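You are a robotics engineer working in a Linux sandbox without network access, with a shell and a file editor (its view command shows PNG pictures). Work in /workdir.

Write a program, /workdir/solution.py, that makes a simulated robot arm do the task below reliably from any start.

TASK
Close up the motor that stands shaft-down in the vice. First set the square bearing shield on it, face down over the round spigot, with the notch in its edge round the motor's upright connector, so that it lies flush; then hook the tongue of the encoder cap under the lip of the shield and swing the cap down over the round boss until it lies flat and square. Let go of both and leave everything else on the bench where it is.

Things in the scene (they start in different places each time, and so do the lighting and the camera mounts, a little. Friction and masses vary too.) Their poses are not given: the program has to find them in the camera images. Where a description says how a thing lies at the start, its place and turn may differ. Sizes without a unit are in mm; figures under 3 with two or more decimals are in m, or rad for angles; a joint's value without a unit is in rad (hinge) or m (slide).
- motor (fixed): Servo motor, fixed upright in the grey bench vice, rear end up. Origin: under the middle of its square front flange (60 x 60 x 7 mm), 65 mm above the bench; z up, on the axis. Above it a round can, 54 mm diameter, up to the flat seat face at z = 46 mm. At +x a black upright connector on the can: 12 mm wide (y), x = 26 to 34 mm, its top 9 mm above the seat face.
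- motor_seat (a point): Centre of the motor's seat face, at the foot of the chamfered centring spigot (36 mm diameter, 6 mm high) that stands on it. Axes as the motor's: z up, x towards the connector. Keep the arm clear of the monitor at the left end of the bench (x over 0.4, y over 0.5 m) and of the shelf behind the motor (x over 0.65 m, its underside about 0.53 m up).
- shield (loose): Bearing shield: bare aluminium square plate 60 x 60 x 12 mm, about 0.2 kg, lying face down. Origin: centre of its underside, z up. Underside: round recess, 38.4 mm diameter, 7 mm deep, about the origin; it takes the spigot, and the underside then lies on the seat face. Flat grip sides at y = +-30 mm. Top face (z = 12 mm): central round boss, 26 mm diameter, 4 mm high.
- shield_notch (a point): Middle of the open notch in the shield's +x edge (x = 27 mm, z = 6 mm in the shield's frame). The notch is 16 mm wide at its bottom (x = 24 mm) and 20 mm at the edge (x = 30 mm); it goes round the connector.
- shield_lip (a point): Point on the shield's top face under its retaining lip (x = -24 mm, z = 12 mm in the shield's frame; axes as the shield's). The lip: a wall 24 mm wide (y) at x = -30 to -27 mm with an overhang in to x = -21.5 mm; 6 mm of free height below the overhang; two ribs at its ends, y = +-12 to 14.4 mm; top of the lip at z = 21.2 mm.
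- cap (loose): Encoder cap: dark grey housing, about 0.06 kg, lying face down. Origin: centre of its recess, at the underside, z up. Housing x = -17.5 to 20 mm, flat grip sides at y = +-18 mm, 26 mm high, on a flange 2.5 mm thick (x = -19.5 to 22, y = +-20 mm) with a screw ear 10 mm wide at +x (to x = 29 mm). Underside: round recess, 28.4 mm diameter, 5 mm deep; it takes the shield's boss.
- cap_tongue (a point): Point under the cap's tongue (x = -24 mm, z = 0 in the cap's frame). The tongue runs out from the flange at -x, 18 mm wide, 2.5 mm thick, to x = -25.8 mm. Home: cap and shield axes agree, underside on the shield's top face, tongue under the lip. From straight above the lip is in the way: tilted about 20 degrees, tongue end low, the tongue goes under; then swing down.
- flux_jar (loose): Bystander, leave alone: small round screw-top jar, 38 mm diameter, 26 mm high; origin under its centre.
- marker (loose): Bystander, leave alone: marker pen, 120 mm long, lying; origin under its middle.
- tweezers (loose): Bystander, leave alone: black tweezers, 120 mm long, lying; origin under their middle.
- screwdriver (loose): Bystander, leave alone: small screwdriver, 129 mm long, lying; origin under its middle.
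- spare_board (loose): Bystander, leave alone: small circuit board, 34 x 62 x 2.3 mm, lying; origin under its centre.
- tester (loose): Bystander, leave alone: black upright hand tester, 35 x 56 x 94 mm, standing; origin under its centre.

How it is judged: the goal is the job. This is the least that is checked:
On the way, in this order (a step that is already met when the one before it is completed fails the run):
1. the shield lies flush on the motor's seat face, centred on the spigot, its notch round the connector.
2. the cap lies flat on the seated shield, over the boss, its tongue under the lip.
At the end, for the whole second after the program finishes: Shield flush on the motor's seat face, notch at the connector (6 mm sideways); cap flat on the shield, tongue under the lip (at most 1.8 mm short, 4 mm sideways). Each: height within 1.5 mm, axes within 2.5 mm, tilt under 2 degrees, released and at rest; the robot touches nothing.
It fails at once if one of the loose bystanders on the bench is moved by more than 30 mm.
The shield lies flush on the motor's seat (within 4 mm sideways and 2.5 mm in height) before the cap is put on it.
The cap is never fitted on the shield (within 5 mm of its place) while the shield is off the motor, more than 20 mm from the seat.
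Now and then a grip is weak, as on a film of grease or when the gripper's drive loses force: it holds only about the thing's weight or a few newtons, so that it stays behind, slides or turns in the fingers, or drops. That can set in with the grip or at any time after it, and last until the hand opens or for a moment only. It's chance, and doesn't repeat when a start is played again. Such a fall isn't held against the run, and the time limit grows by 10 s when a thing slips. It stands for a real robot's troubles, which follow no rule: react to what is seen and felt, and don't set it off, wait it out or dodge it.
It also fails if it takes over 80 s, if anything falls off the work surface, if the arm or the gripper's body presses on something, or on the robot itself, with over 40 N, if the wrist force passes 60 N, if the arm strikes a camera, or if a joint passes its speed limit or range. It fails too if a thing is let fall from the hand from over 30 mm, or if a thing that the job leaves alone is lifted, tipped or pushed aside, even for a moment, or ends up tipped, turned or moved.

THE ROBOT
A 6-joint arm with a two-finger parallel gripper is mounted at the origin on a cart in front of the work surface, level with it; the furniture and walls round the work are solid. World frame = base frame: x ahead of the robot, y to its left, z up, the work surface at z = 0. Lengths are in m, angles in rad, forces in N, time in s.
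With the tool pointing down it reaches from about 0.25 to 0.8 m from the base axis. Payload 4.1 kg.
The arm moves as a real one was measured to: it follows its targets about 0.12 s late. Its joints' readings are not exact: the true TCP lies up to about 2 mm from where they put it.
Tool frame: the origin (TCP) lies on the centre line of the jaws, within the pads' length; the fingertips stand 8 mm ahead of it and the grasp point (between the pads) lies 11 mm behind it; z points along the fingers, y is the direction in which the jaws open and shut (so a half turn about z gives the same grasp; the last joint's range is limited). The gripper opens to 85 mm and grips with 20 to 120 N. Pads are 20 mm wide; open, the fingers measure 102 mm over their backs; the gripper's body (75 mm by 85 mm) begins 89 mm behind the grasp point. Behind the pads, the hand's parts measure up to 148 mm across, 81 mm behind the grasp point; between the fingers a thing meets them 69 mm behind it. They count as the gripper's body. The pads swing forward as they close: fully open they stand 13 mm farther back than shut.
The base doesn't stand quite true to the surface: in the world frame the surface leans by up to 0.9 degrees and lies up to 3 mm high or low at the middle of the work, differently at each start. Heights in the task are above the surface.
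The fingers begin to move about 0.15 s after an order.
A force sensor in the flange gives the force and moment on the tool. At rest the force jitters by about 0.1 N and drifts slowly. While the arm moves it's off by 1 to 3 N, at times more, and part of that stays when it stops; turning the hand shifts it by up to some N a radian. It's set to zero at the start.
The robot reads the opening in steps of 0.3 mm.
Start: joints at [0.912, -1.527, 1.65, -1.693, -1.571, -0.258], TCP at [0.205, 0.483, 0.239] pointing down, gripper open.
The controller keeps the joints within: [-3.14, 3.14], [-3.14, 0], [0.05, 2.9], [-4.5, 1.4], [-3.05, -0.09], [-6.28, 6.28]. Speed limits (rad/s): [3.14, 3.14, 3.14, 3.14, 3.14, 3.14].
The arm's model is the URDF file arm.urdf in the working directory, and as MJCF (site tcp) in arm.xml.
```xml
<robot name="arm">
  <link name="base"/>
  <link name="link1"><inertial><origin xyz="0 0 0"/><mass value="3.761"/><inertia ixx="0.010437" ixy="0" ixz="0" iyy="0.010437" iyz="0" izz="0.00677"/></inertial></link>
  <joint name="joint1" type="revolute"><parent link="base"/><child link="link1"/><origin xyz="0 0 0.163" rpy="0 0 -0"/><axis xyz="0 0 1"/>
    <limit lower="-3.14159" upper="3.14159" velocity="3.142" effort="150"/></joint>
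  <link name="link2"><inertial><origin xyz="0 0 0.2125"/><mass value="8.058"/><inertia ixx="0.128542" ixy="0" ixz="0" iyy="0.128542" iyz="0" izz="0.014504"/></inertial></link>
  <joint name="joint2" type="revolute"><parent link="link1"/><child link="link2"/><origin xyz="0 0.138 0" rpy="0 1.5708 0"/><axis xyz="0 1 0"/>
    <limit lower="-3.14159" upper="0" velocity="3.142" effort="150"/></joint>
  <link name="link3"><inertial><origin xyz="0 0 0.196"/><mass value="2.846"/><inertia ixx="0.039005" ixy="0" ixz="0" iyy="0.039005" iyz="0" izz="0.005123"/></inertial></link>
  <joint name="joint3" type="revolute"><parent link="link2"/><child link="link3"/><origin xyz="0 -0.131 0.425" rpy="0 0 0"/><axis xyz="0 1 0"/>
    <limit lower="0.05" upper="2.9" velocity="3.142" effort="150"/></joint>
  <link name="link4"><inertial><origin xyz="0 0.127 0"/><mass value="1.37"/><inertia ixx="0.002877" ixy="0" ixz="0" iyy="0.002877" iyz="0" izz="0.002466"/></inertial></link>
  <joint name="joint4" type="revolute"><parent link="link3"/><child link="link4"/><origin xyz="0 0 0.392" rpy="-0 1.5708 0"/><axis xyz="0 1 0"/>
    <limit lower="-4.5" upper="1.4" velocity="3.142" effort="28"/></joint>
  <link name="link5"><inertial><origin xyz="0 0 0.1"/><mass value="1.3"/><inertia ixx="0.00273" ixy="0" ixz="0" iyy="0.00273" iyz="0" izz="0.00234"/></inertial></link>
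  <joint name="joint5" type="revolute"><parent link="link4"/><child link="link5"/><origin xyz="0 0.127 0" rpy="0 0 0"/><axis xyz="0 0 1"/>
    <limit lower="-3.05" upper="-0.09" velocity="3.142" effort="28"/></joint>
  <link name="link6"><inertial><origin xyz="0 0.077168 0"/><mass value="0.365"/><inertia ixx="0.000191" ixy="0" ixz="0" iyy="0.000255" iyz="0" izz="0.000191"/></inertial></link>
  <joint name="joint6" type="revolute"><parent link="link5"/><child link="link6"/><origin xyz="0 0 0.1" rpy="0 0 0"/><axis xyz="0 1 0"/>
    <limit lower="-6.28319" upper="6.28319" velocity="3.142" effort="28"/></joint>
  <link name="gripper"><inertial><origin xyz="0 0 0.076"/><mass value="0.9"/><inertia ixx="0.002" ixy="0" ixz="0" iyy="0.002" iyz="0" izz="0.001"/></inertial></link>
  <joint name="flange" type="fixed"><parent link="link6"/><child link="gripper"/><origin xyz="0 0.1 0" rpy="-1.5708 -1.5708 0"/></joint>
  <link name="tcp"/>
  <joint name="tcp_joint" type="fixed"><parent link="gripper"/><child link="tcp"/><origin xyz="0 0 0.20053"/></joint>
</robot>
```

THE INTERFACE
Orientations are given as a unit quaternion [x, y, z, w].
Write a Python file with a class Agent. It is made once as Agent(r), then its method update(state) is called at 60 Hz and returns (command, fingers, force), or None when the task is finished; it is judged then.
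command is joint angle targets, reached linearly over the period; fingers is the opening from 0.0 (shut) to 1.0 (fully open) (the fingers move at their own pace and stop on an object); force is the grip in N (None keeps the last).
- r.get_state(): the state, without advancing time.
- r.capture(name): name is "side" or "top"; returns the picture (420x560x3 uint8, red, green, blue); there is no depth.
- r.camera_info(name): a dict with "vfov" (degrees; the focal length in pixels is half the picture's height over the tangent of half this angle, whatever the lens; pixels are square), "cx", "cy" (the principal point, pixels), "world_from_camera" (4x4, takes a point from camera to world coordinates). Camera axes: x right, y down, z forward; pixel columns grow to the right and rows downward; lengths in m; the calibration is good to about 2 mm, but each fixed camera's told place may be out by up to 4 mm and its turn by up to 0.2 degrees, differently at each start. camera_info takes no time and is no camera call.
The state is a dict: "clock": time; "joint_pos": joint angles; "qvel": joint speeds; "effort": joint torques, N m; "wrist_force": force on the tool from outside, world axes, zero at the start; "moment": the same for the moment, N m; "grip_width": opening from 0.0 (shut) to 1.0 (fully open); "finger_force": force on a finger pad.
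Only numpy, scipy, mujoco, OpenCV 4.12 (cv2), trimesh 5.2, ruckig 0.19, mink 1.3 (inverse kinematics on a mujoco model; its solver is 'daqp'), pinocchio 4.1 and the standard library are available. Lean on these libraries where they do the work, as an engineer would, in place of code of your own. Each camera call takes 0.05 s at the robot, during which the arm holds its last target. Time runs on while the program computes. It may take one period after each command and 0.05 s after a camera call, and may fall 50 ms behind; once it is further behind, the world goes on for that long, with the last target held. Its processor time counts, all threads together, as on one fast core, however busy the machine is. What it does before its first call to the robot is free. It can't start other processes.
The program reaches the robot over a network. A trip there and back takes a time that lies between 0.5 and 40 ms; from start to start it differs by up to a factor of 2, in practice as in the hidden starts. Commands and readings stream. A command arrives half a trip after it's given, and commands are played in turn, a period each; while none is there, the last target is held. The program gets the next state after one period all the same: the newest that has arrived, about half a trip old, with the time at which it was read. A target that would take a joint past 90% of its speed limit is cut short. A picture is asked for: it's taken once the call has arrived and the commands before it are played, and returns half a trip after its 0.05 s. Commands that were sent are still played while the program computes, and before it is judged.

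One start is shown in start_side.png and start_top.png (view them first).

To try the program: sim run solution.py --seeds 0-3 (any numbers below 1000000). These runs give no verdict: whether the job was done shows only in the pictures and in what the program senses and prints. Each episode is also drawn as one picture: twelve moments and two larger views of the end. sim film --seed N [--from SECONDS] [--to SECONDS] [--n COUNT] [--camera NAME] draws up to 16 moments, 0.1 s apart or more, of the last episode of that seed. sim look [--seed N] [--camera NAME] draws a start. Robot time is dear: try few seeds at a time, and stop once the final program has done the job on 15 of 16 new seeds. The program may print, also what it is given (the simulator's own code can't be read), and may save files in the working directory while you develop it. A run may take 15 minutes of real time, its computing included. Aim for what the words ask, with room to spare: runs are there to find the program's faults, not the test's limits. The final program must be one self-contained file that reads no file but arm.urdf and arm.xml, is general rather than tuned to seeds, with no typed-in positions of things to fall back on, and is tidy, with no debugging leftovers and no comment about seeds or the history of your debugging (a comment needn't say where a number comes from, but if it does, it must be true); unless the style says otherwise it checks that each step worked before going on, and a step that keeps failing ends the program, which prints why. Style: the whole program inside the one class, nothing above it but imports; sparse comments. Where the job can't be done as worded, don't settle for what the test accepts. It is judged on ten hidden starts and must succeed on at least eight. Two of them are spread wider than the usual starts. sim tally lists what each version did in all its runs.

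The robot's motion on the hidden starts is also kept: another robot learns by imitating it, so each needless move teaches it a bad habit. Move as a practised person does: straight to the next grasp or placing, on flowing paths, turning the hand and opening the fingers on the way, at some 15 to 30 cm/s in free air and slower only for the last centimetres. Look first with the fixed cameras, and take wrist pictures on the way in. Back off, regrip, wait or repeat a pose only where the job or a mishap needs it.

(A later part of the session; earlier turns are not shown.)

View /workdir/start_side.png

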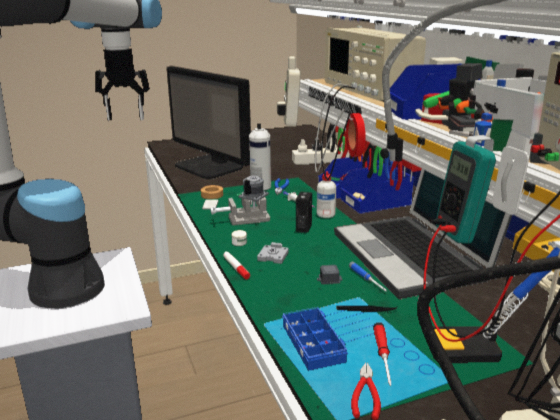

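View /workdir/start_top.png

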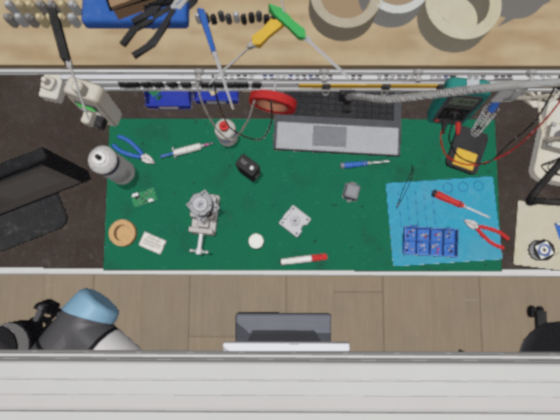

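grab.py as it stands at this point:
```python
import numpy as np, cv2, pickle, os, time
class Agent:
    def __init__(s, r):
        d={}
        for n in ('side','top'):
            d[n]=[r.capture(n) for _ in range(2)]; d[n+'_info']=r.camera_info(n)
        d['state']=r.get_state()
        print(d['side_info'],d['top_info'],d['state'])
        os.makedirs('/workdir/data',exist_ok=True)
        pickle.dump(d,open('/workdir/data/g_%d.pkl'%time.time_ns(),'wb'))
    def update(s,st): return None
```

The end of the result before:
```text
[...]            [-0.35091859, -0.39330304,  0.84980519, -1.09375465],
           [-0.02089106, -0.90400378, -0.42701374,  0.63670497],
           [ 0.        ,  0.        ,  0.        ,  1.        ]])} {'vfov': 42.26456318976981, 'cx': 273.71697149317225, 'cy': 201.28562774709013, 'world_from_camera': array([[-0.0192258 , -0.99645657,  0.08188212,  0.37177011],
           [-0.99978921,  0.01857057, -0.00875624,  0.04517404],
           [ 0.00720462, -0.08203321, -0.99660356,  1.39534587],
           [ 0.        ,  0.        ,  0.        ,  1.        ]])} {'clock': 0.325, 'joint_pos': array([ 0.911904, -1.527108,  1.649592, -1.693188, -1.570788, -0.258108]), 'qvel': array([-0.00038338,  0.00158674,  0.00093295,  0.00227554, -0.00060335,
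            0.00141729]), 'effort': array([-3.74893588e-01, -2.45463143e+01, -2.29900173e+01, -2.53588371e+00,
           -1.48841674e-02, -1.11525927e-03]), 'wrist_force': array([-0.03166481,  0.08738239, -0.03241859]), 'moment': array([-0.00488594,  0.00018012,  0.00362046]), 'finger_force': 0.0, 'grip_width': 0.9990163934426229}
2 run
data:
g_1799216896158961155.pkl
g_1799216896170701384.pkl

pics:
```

```bash
cd /workdir; sim run grab.py --seeds 2-11 | grep -c ran; sim look --seed 0; sim look --seed 0 --camera top;  sim look --seed 0 --camera foo; ls -la pics data; sim tally
```

```text
10
picture: /workdir/pics/look_1.png
picture: /workdir/pics/look_2.png
data:
total 33128
drwxr-xr-x 2 agent agent    4096 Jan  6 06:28 .
drwxr-xr-x 4 agent agent    4096 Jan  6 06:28 ..
-rw-r--r-- 1 agent agent 2823689 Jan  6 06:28 g_1799216896158961155.pkl
-rw-r--r-- 1 agent agent 2823689 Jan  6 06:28 g_1799216896170701384.pkl
-rw-r--r-- 1 agent agent 2823689 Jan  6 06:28 g_1799216909054393899.pkl
-rw-r--r-- 1 agent agent 2823689 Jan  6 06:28 g_1799216909068116829.pkl
-rw-r--r-- 1 agent agent 2823689 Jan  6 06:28 g_1799216909769314800.pkl
-rw-r--r-- 1 agent agent 2823689 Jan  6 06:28 g_1799216910146220670.pkl
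-rw-r--r-- 1 agent agent 2823689 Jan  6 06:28 g_1799216914946939034.pkl
-rw-r--r-- 1 agent agent 2823689 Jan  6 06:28 g_1799216915293115311.pkl
-rw-r--r-- 1 agent agent 2823689 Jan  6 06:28 g_1799216915605637315.pkl
-rw-r--r-- 1 agent agent 2823689 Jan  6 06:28 g_1799216916546393318.pkl
-rw-r--r-- 1 agent agent 2823689 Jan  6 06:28 g_1799216919300280647.pkl
-rw-r--r-- 1 agent agent 2823689 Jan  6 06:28 g_1799216919360315150.pkl

pics:
total 700
drwxr-xr-x 2 agent agent   4096 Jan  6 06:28 .
drwxr-xr-x 4 agent agent   4096 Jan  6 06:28 ..
-rw-r--r-- 1 agent agent 405160 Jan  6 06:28 look_1.png
-rw-r--r-- 1 agent agent 301299 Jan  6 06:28 look_2.png
version 1, grab.py: 12 runs, on seeds 0-11; peak wrist force 0 N, highest fall 0 mm, largest shift of a thing to be left alone 0 mm
The program as it stands hasn't run.
refused: cameras: side, top
```

```bash
cd /workdir; cat > v1.py <<'E'
import pickle,glob,cv2,numpy as np
D=[pickle.load(open(f,'rb')) for f in sorted(glob.glob('data/g_*.pkl'))]
def proj(i,P):
    T=i['world_from_camera'];f=210/np.tan(np.radians(i['vfov']/2));p=(np.array(P)-T[:3,3])@T[:3,:3]
    return p[...,:2]/p[...,2:]*f+[i['cx'],i['cy']]
for n in('top','side'):
    ims=[]
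    for d in D:
        c=proj(d[n+'_info'],[.48,.05,0.03]).astype(int)
        ims.append(cv2.resize(d[n][0][c[1]-75:c[1]+75,c[0]-130:c[0]+130],None,fx=2.4,fy=2.4,interpolation=cv2.INTER_CUBIC))
    cv2.imwrite(f'm_{n}.png',np.vstack([np.hstack(ims[i:i+3]) for i in range(0,12,3)])[...,::-1])
print(np.std(D[0]['top'][0].astype(float)-D[0]['top'][1]))
E
python v1.py
```

View /workdir/m_top.png

View /workdir/m_side.png

```text
1.232548179242604
```

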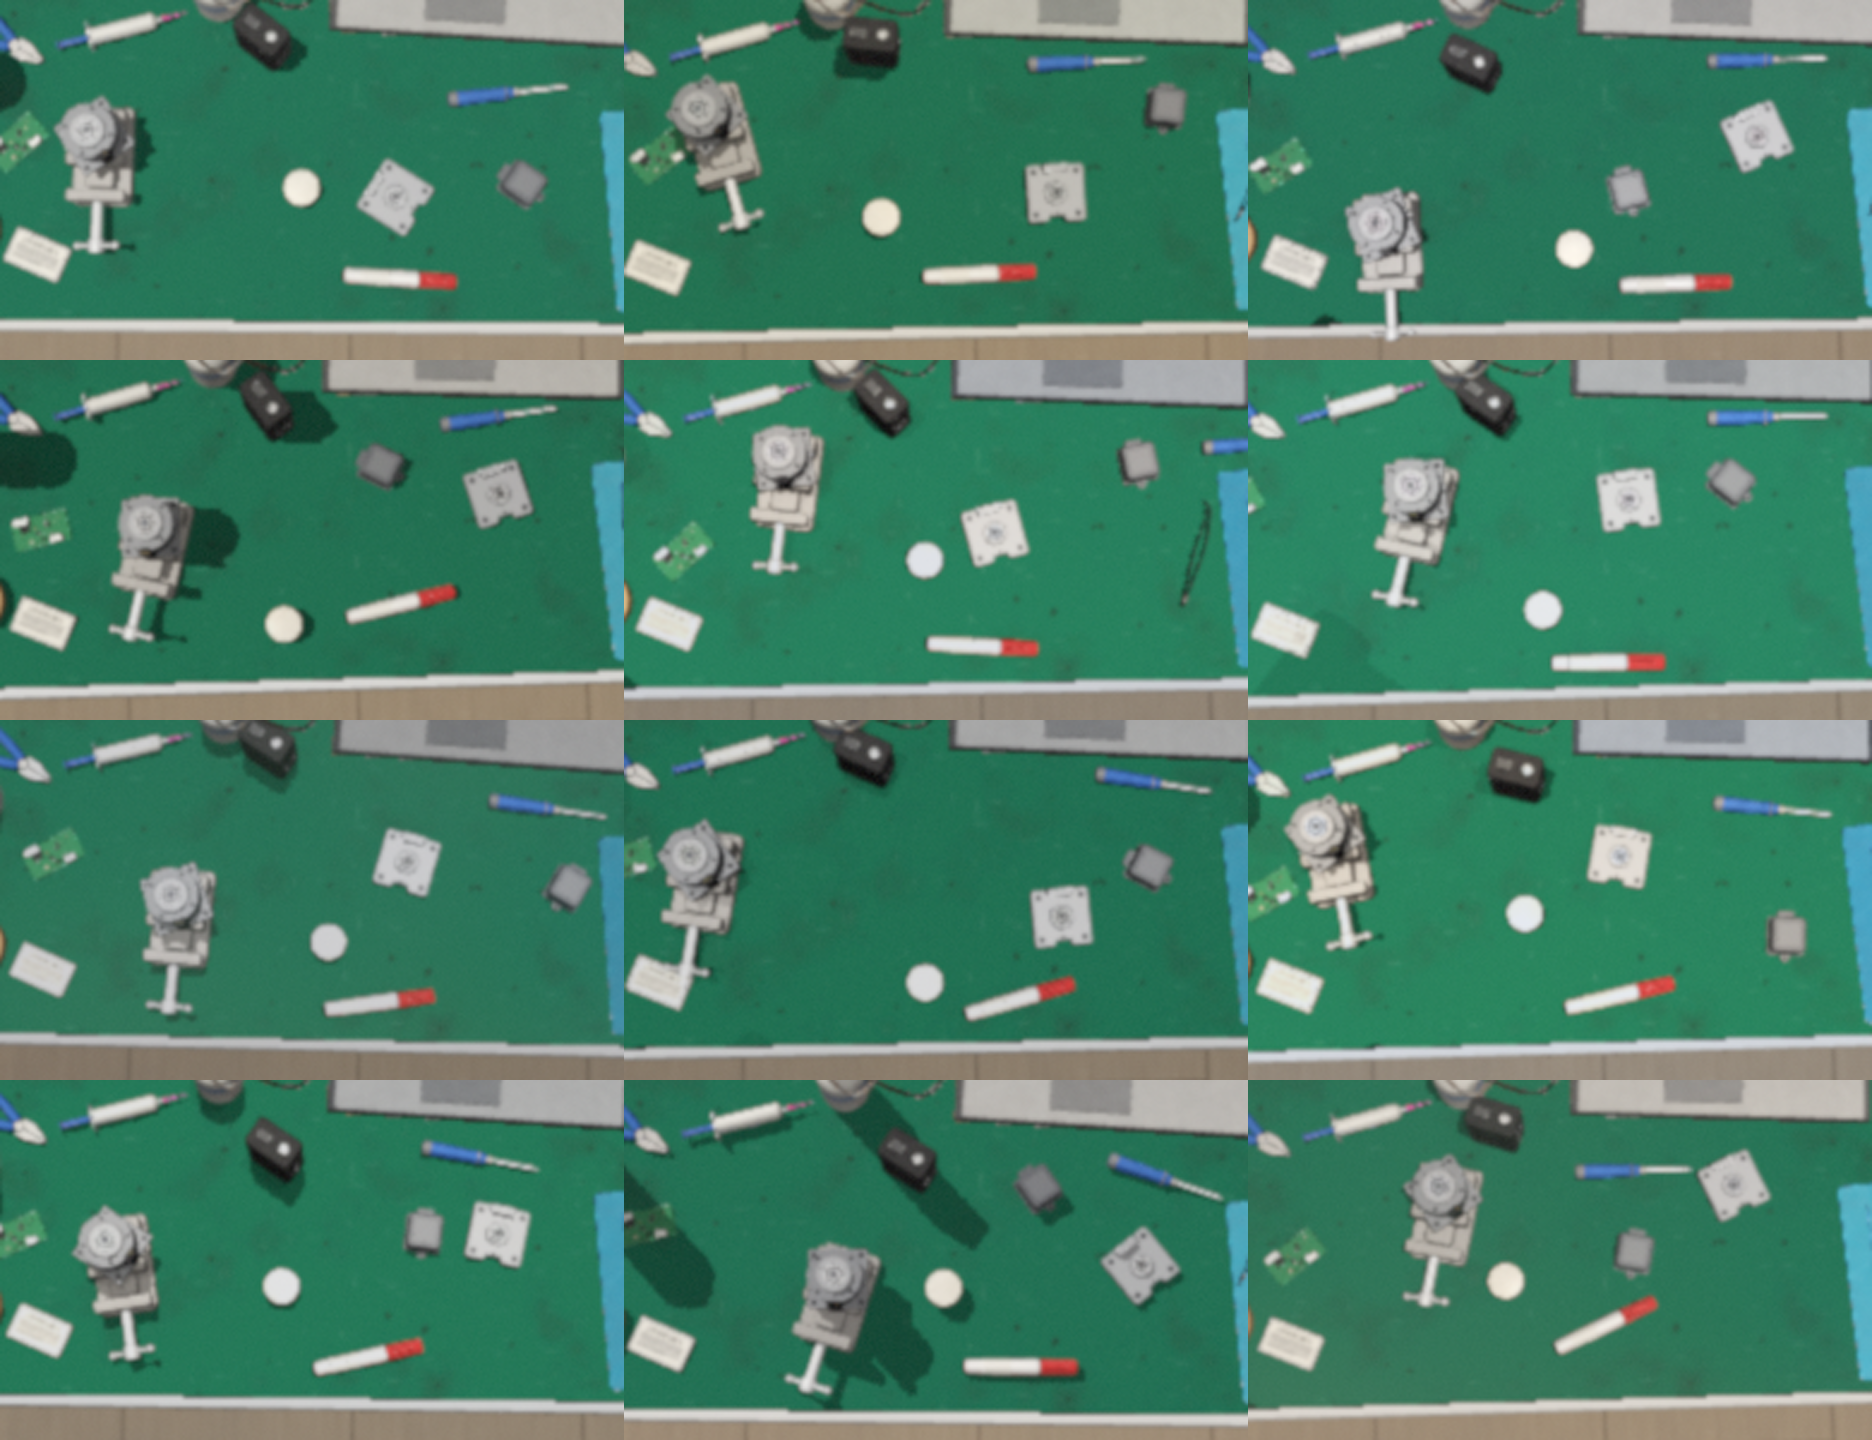

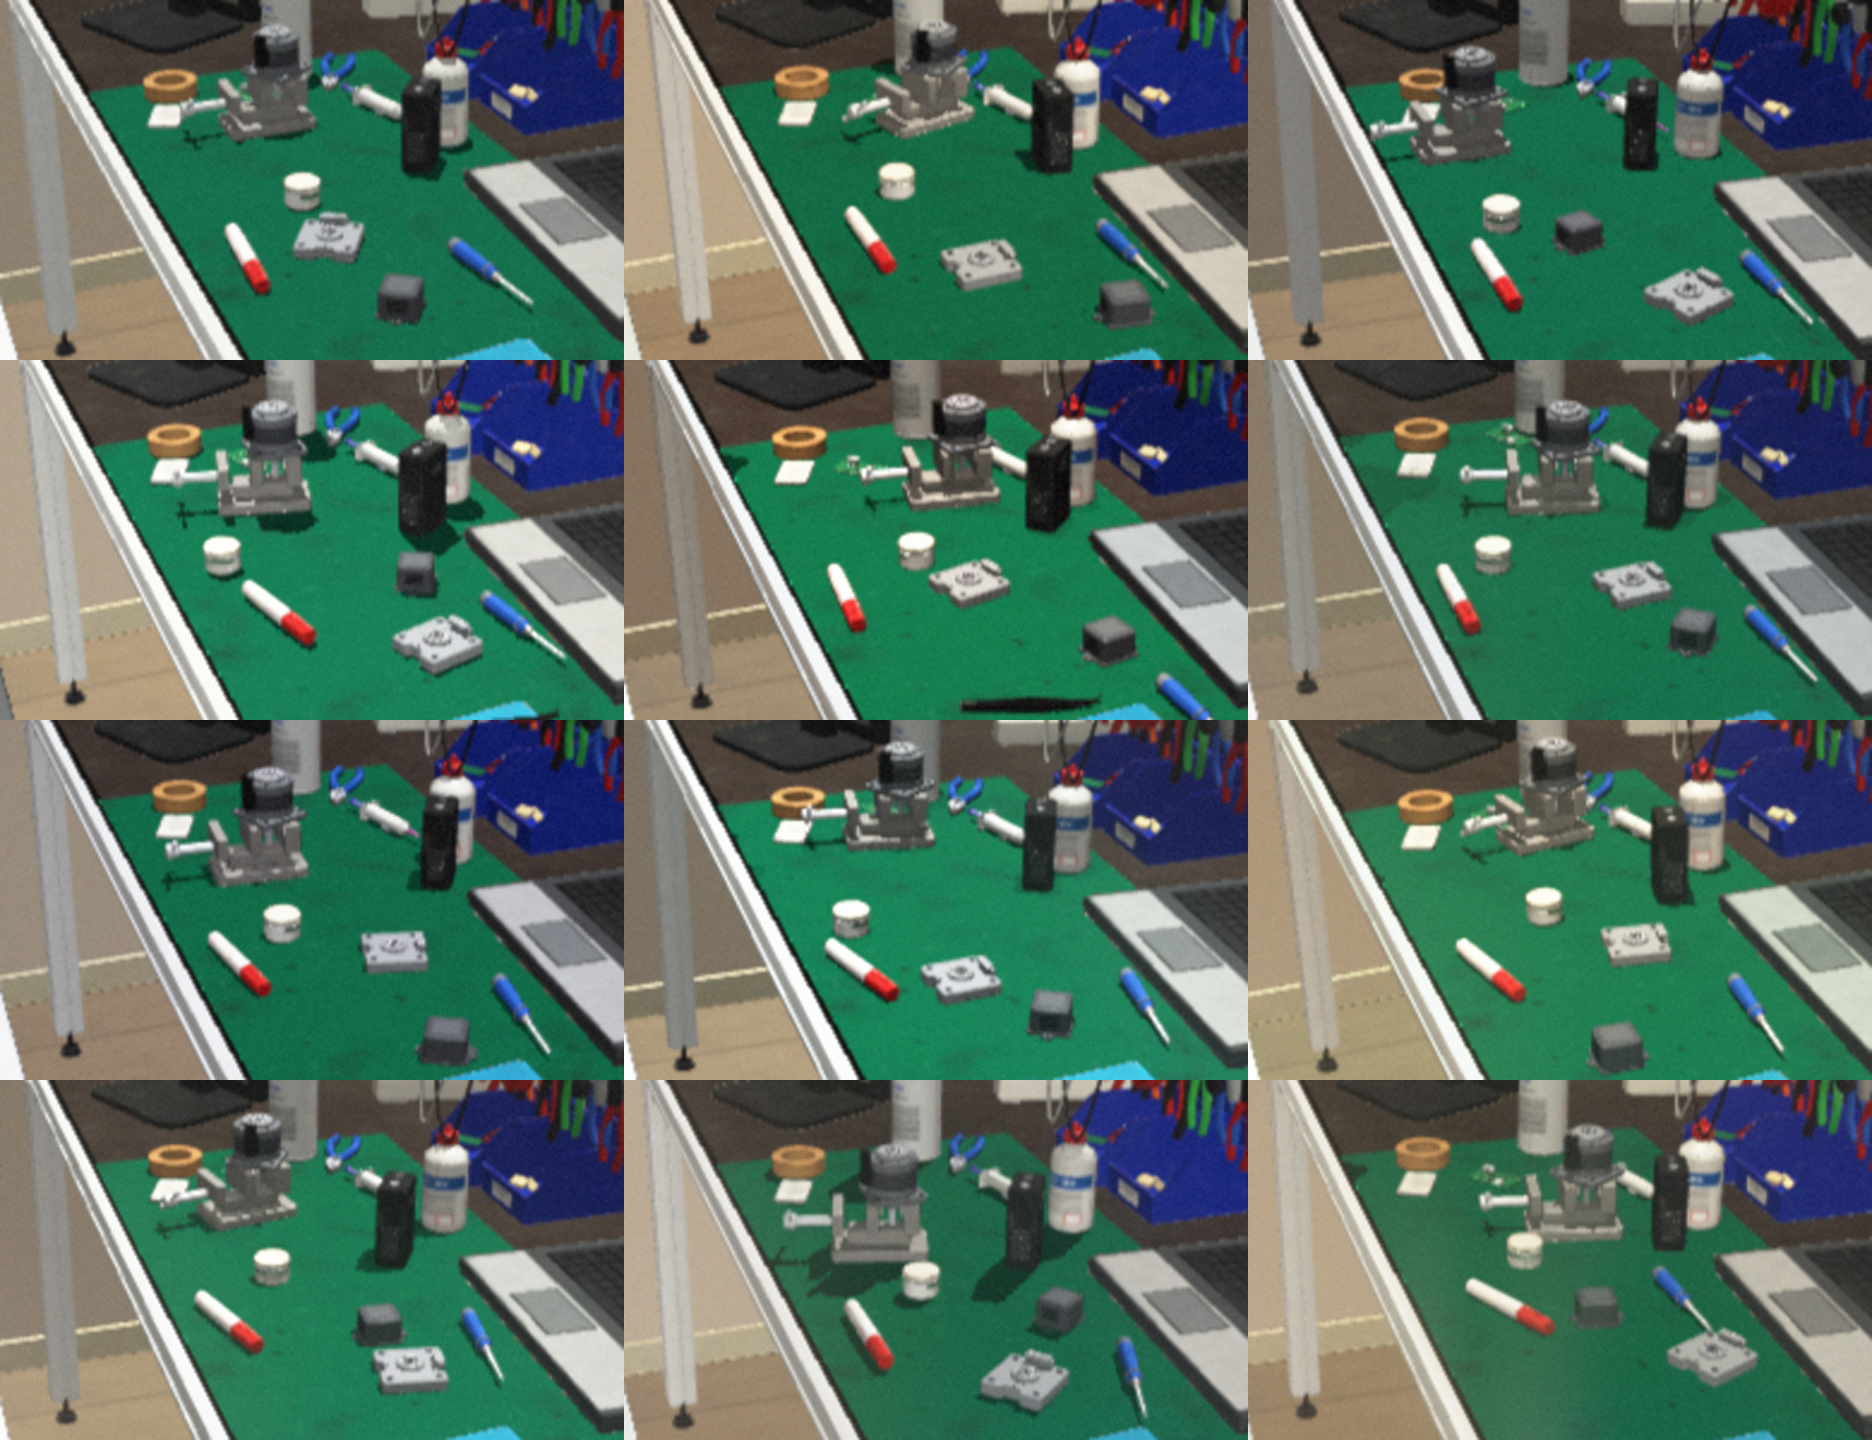

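```bash
cd /workdir; cat > v2.py <<'E'
from v1 import *
mot=[(88,128),(700,106),(1376,220),(145,520),(778,451),(1410,486),(170,893),(690,855),(1318,826),(104,1238),(834,1274),(1438,1186)]
sh=[(395,196),(1056,192),(1757,135),(499,492),(995,532),(1628,499),(407,861),(1062,916),(1619,856),(498,1234),(1141,1266),(1734,1184)]
cp=[(523,183),(1166,106),(1629,190),(381,465),(1139,461),(1731,482),(569,887),(1148,866),(1787,935),(424,1232),(1039,1186),(1635,1251)]
def back(i,u,z):
    T=i['world_from_camera'];f=210/np.tan(np.radians(i['vfov']/2));r=T[:3,:3]@[(u[0]-i['cx'])/f,(u[1]-i['cy'])/f,1]
    return T[:3,3]+r*(z-T[2,3])/r[2]
for nm,L,z in(('mot',mot,.115),('sh',sh,.012),('cp',cp,.026)):
  ims=[]
  for k,d in enumerate(D):
    c=proj(d['top_info'],[.48,.05,0.03]).astype(int)
    u=(np.array(L[k])-[624*(k%3),360*(k//3)])/2.4+c-[130,75]
    P=back(d['top_info'],u,z); print(nm,k,P.round(3))
    for n in('top','side'):
        c=proj(d[n+'_info'],P-[0,0,.015*(nm=='mot')]).astype(int);h=22 if nm!='cp' else 16
        im=np.mean(d[n],0)[c[1]-h:c[1]+h,c[0]-h:c[0]+h]
        ims.append(cv2.resize((255*(im/255)**.75).astype('u1'),(310,310),interpolation=cv2.INTER_CUBIC))
  cv2.imwrite(f'z_{nm}.png',np.vstack([np.hstack(ims[i:i+6]) for i in range(0,24,6)])[...,::-1])
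E
python v2.py
```

View /workdir/z_mot.png

View /workdir/z_sh.png

View /workdir/z_cp.png

```text
1.232548179242604
mot 0 [0.524 0.275 0.115]
mot 1 [0.553 0.282 0.115]
mot 2 [0.434 0.234 0.115]
mot 3 [0.498 0.217 0.115]
mot 4 [0.567 0.21  0.115]
mot 5 [0.532 0.197 0.115]
mot 6 [0.476 0.193 0.115]
mot 7 [0.521 0.291 0.115]
mot 8 [0.553 0.292 0.115]
mot 9 [0.493 0.26  0.115]
mot 10 [0.457 0.152 0.115]
mot 11 [0.552 0.173 0.115]
sh 0 [ 0.466 -0.036  0.012]
sh 1 [ 0.469 -0.077  0.012]
sh 2 [ 0.529 -0.162  0.012]
sh 3 [ 0.53  -0.154  0.012]
sh 4 [ 0.491 -0.012  0.012]
sh 5 [ 0.524 -0.023  0.012]
sh 6 [ 0.527 -0.051  0.012]
sh 7 [ 0.463 -0.082  0.012]
sh 8 [ 0.528 -0.014  0.012]
sh 9 [ 0.514 -0.151  0.012]
sh 10 [ 0.48  -0.166  0.012]
sh 11 [ 0.561 -0.141  0.012]
cp 0 [ 0.479 -0.171  0.026]
cp 1 [ 0.557 -0.195  0.026]
cp 2 [ 0.47  -0.022  0.026]
cp 3 [ 0.562 -0.026  0.026]
cp 4 [ 0.564 -0.169  0.026]
cp 5 [ 0.537 -0.132  0.026]
cp 6 [ 0.501 -0.225  0.026]
cp 7 [ 0.514 -0.173  0.026]
cp 8 [ 0.437 -0.19   0.026]
cp 9 [ 0.514 -0.07   0.026]
cp 10 [ 0.563 -0.056  0.026]
cp 11 [ 0.489 -0.029  0.026]
```

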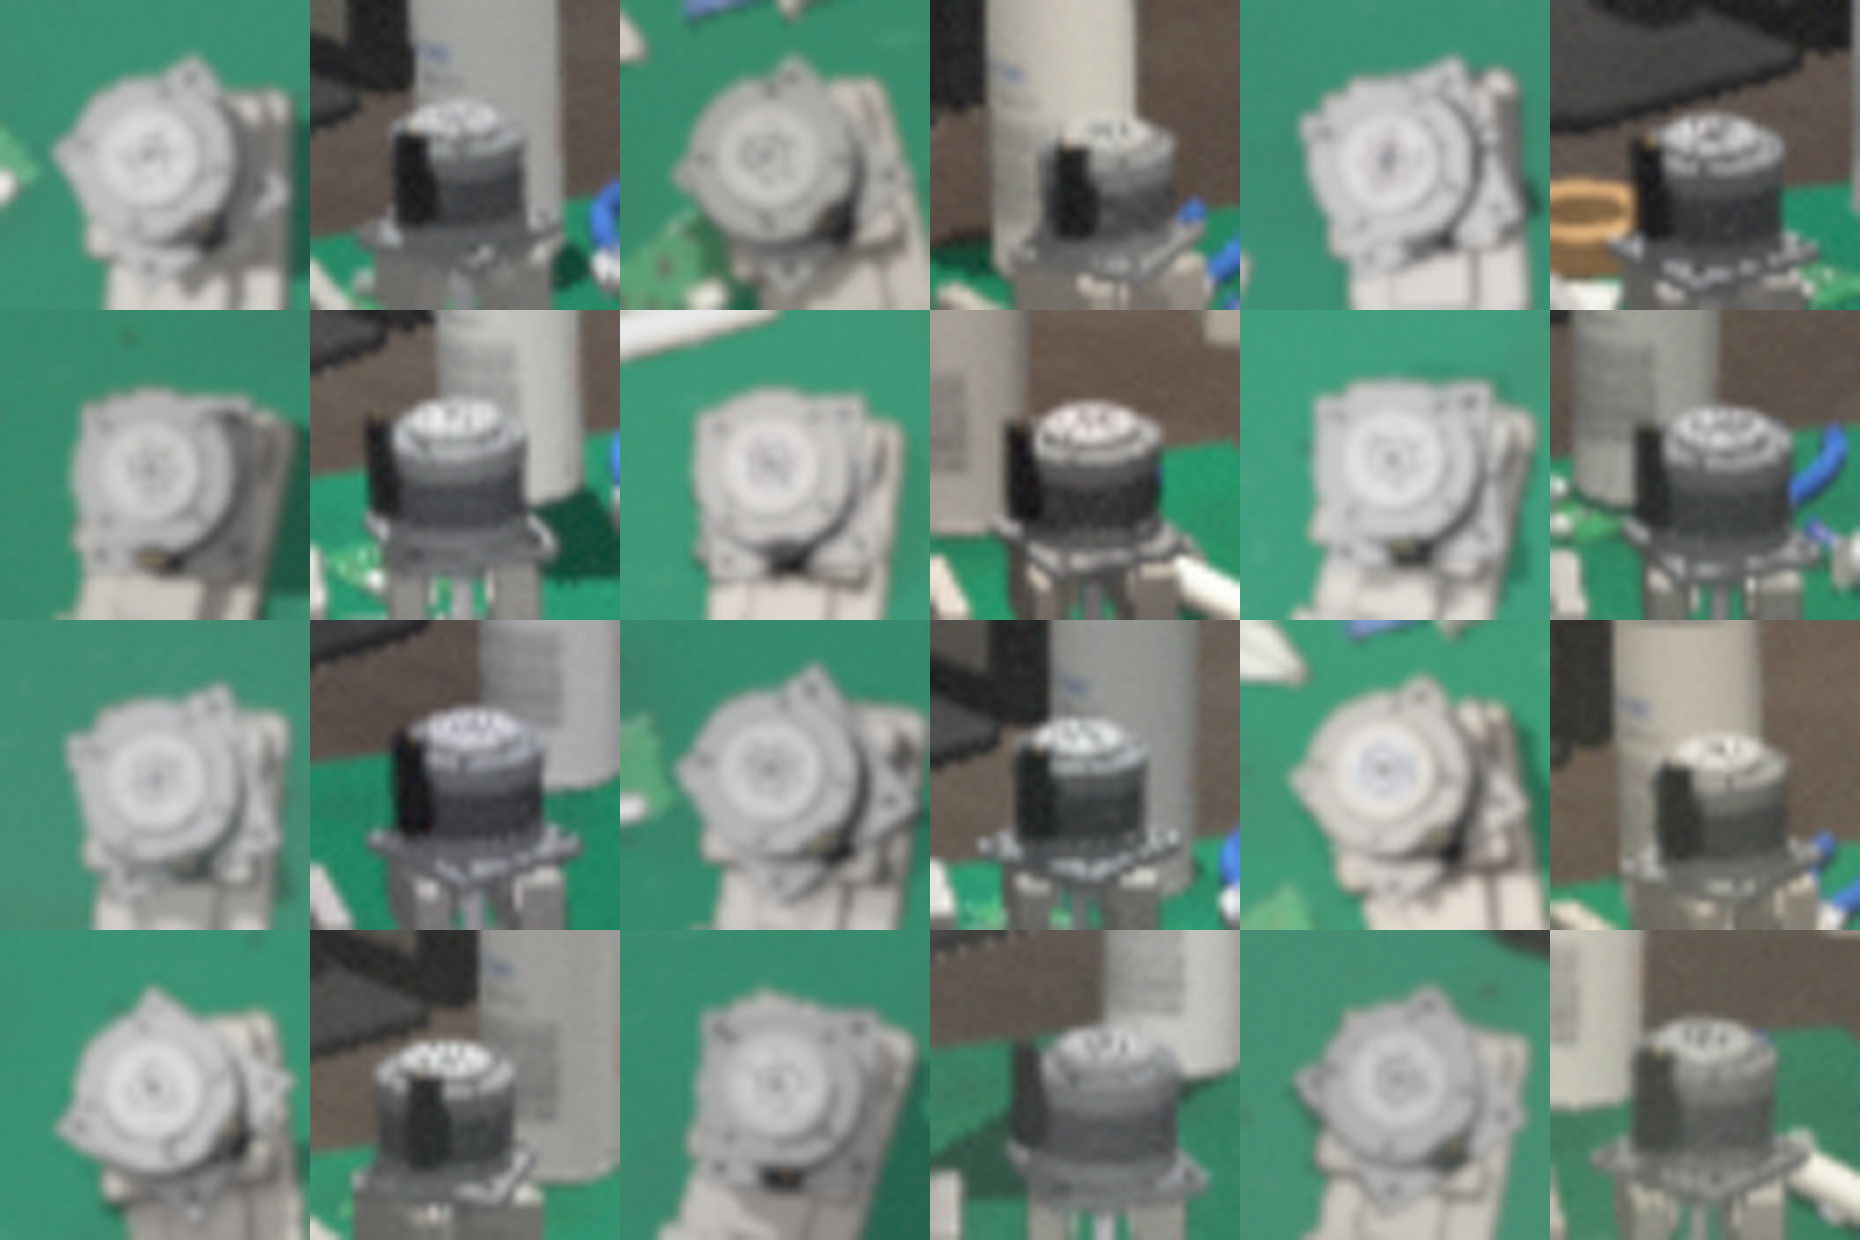

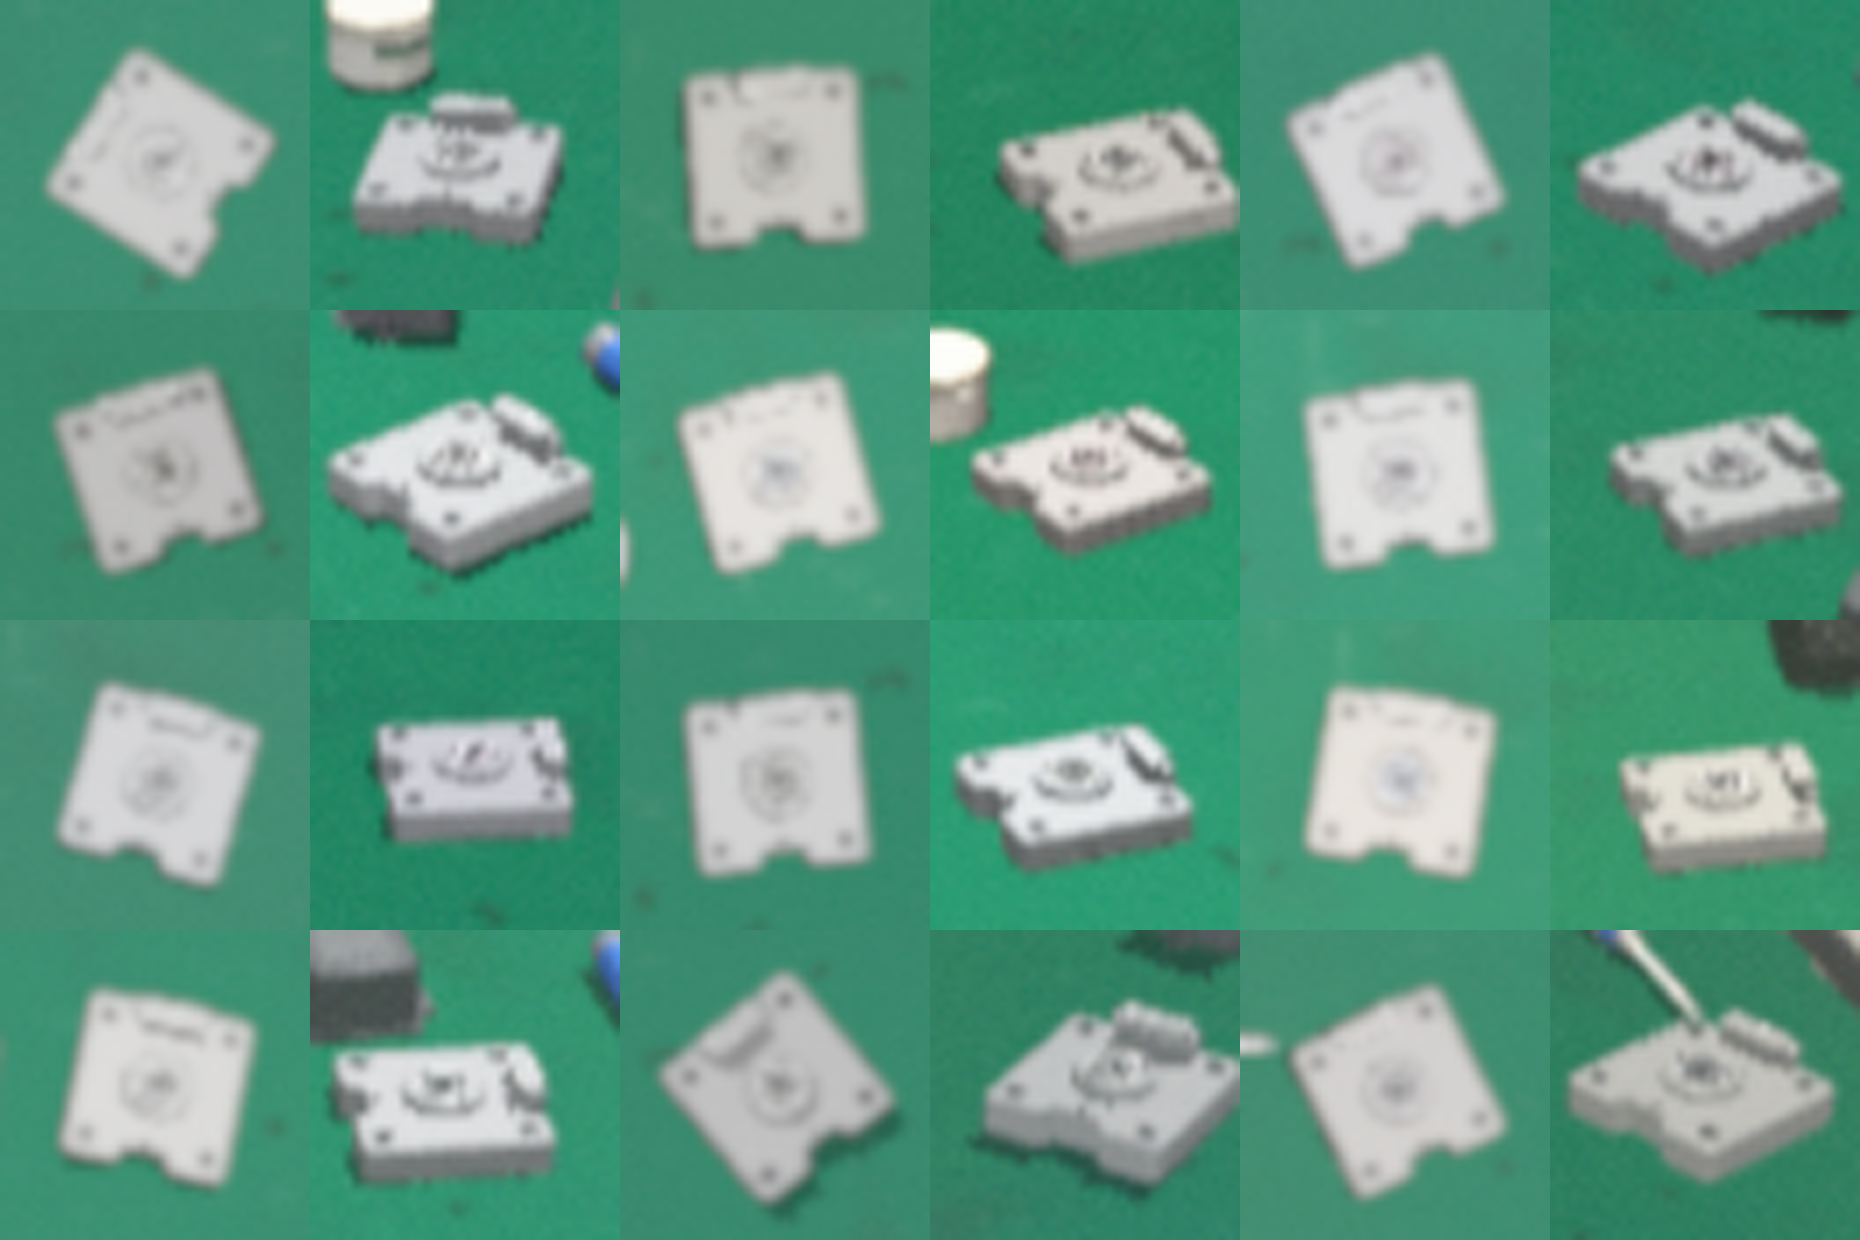

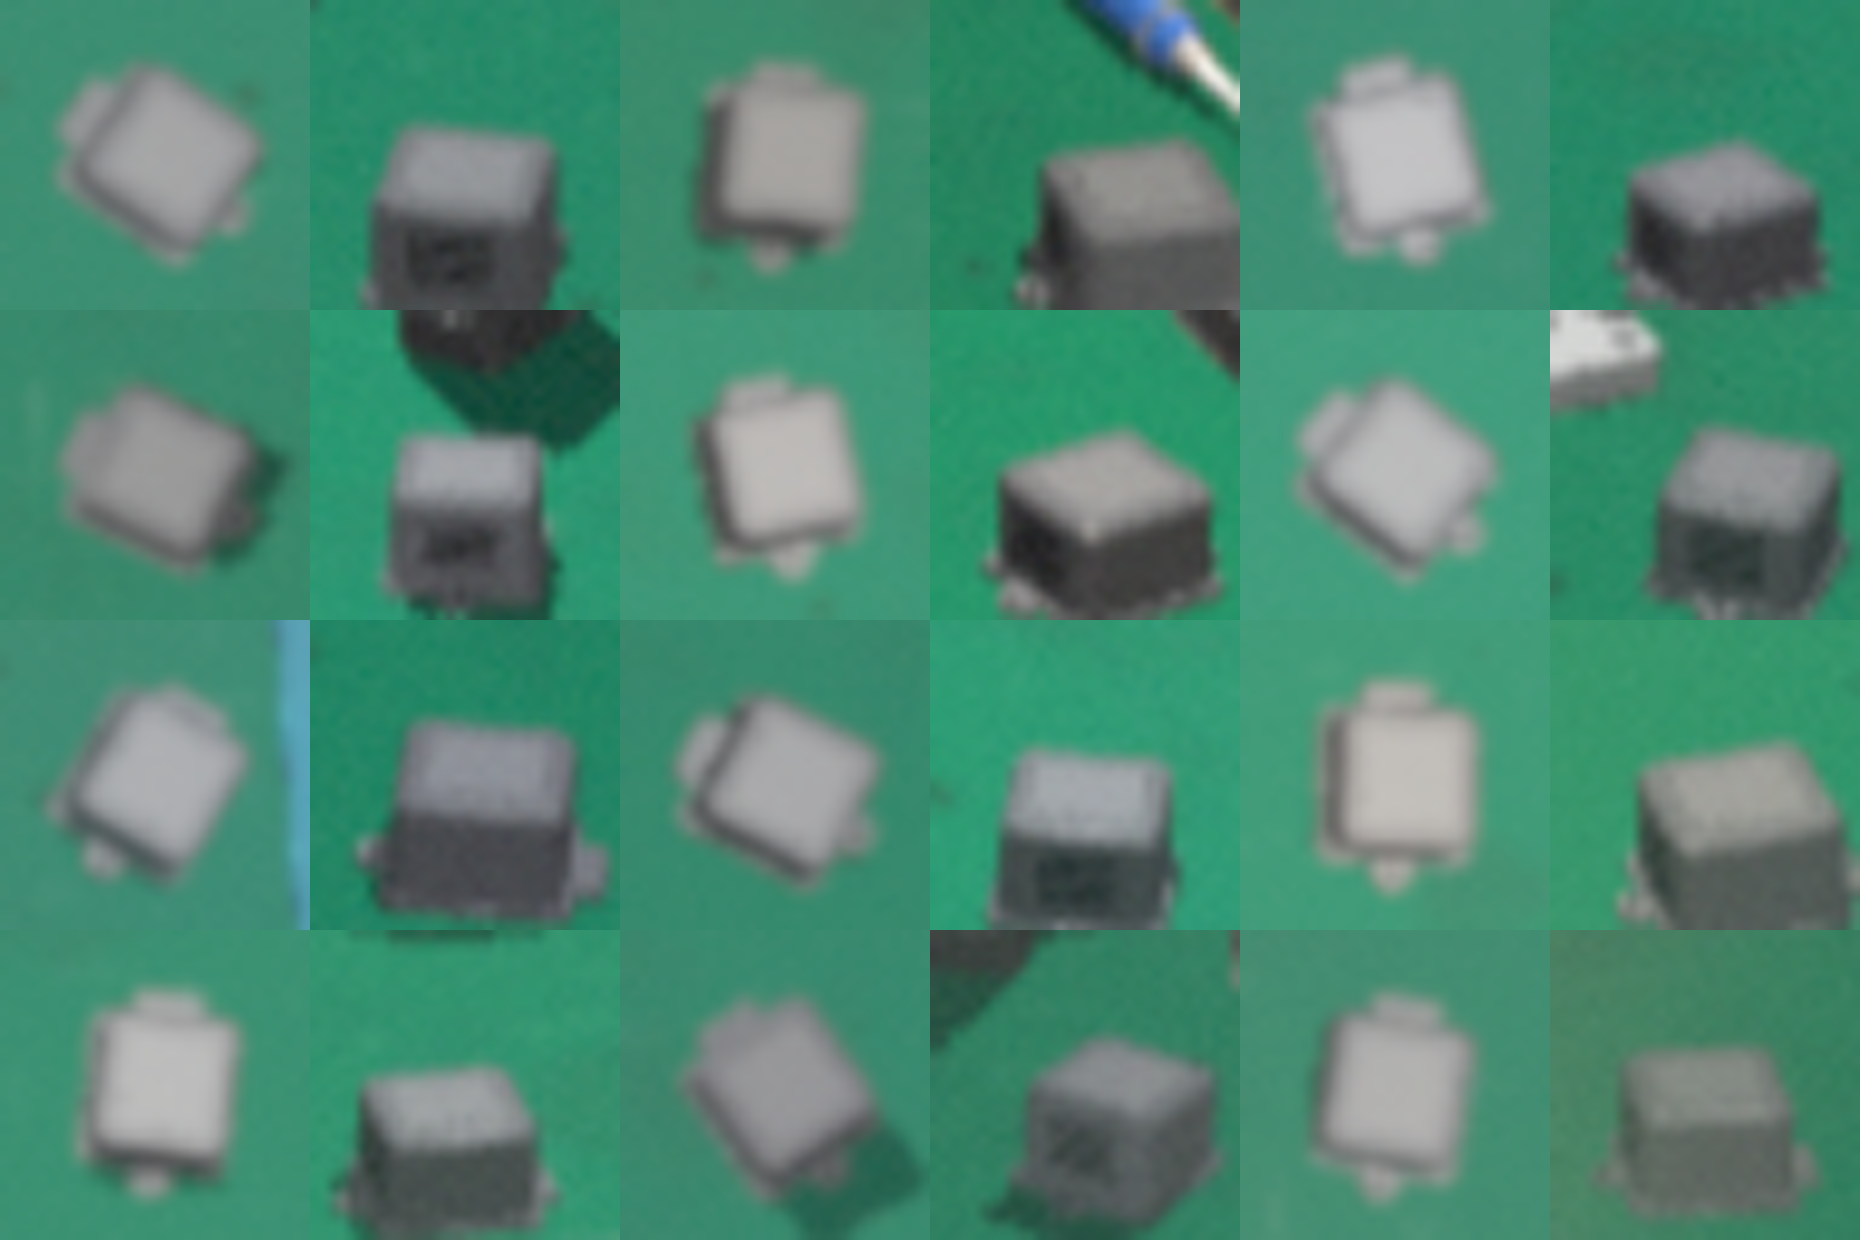

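```bash
cd /workdir; cat > v3.py <<'E'
import pickle,glob,cv2,numpy as np
D=[pickle.load(open(f,'rb')) for f in sorted(glob.glob('data/g_*.pkl'))]
for d in D[:4]:
  im=np.mean(d['top'],0).mean(2)
  for y0,y1 in((335,375),(55,85)):
    pts=[]
    for x in range(5,555,5):
        col=im[y0:y1,x-2:x+3].mean(1);g=np.diff(col)*(1 if y0>100 else -1);k=g[1:-1].argmax()+1
        pts.append((x,y0+k+.5*(g[k-1]-g[k+1])/(g[k-1]-2*g[k]+g[k+1])))
    p=np.array(pts);w=np.ones(len(p),bool);u=(p[:,0]-275)/275
    for t in(8,5,3,2,1,.6):
        c=np.polyfit(u[w],p[w,1],2);w=abs(np.polyval(c,u)-p[:,1])<t
        if w.sum()<5:break
    print(y0,c.round(2),w.sum())
d=D[0]
cv2.imwrite('big.png',np.vstack([cv2.resize(d[n][0],None,fx=2.5,fy=2.5,interpolation=cv2.INTER_CUBIC) for n in('side','top')])[...,::-1])
E
python v3.py
```

View /workdir/big.png

```text
335 [ 30.97  -1.73 345.23] 21
55 [-4.31 -1.44 76.03] 26
335 [-12.72  16.34 366.46] 30
55 [-4.00e-02 -4.24e+00  5.94e+01] 59
335 [ -0.    -3.44 367.73] 92
55 [-0.   -4.42 66.5 ] 63
335 [ 1.0000e-02 -7.7700e+00  3.4457e+02] 95
55 [ 0.5  -8.75 64.17] 40
```

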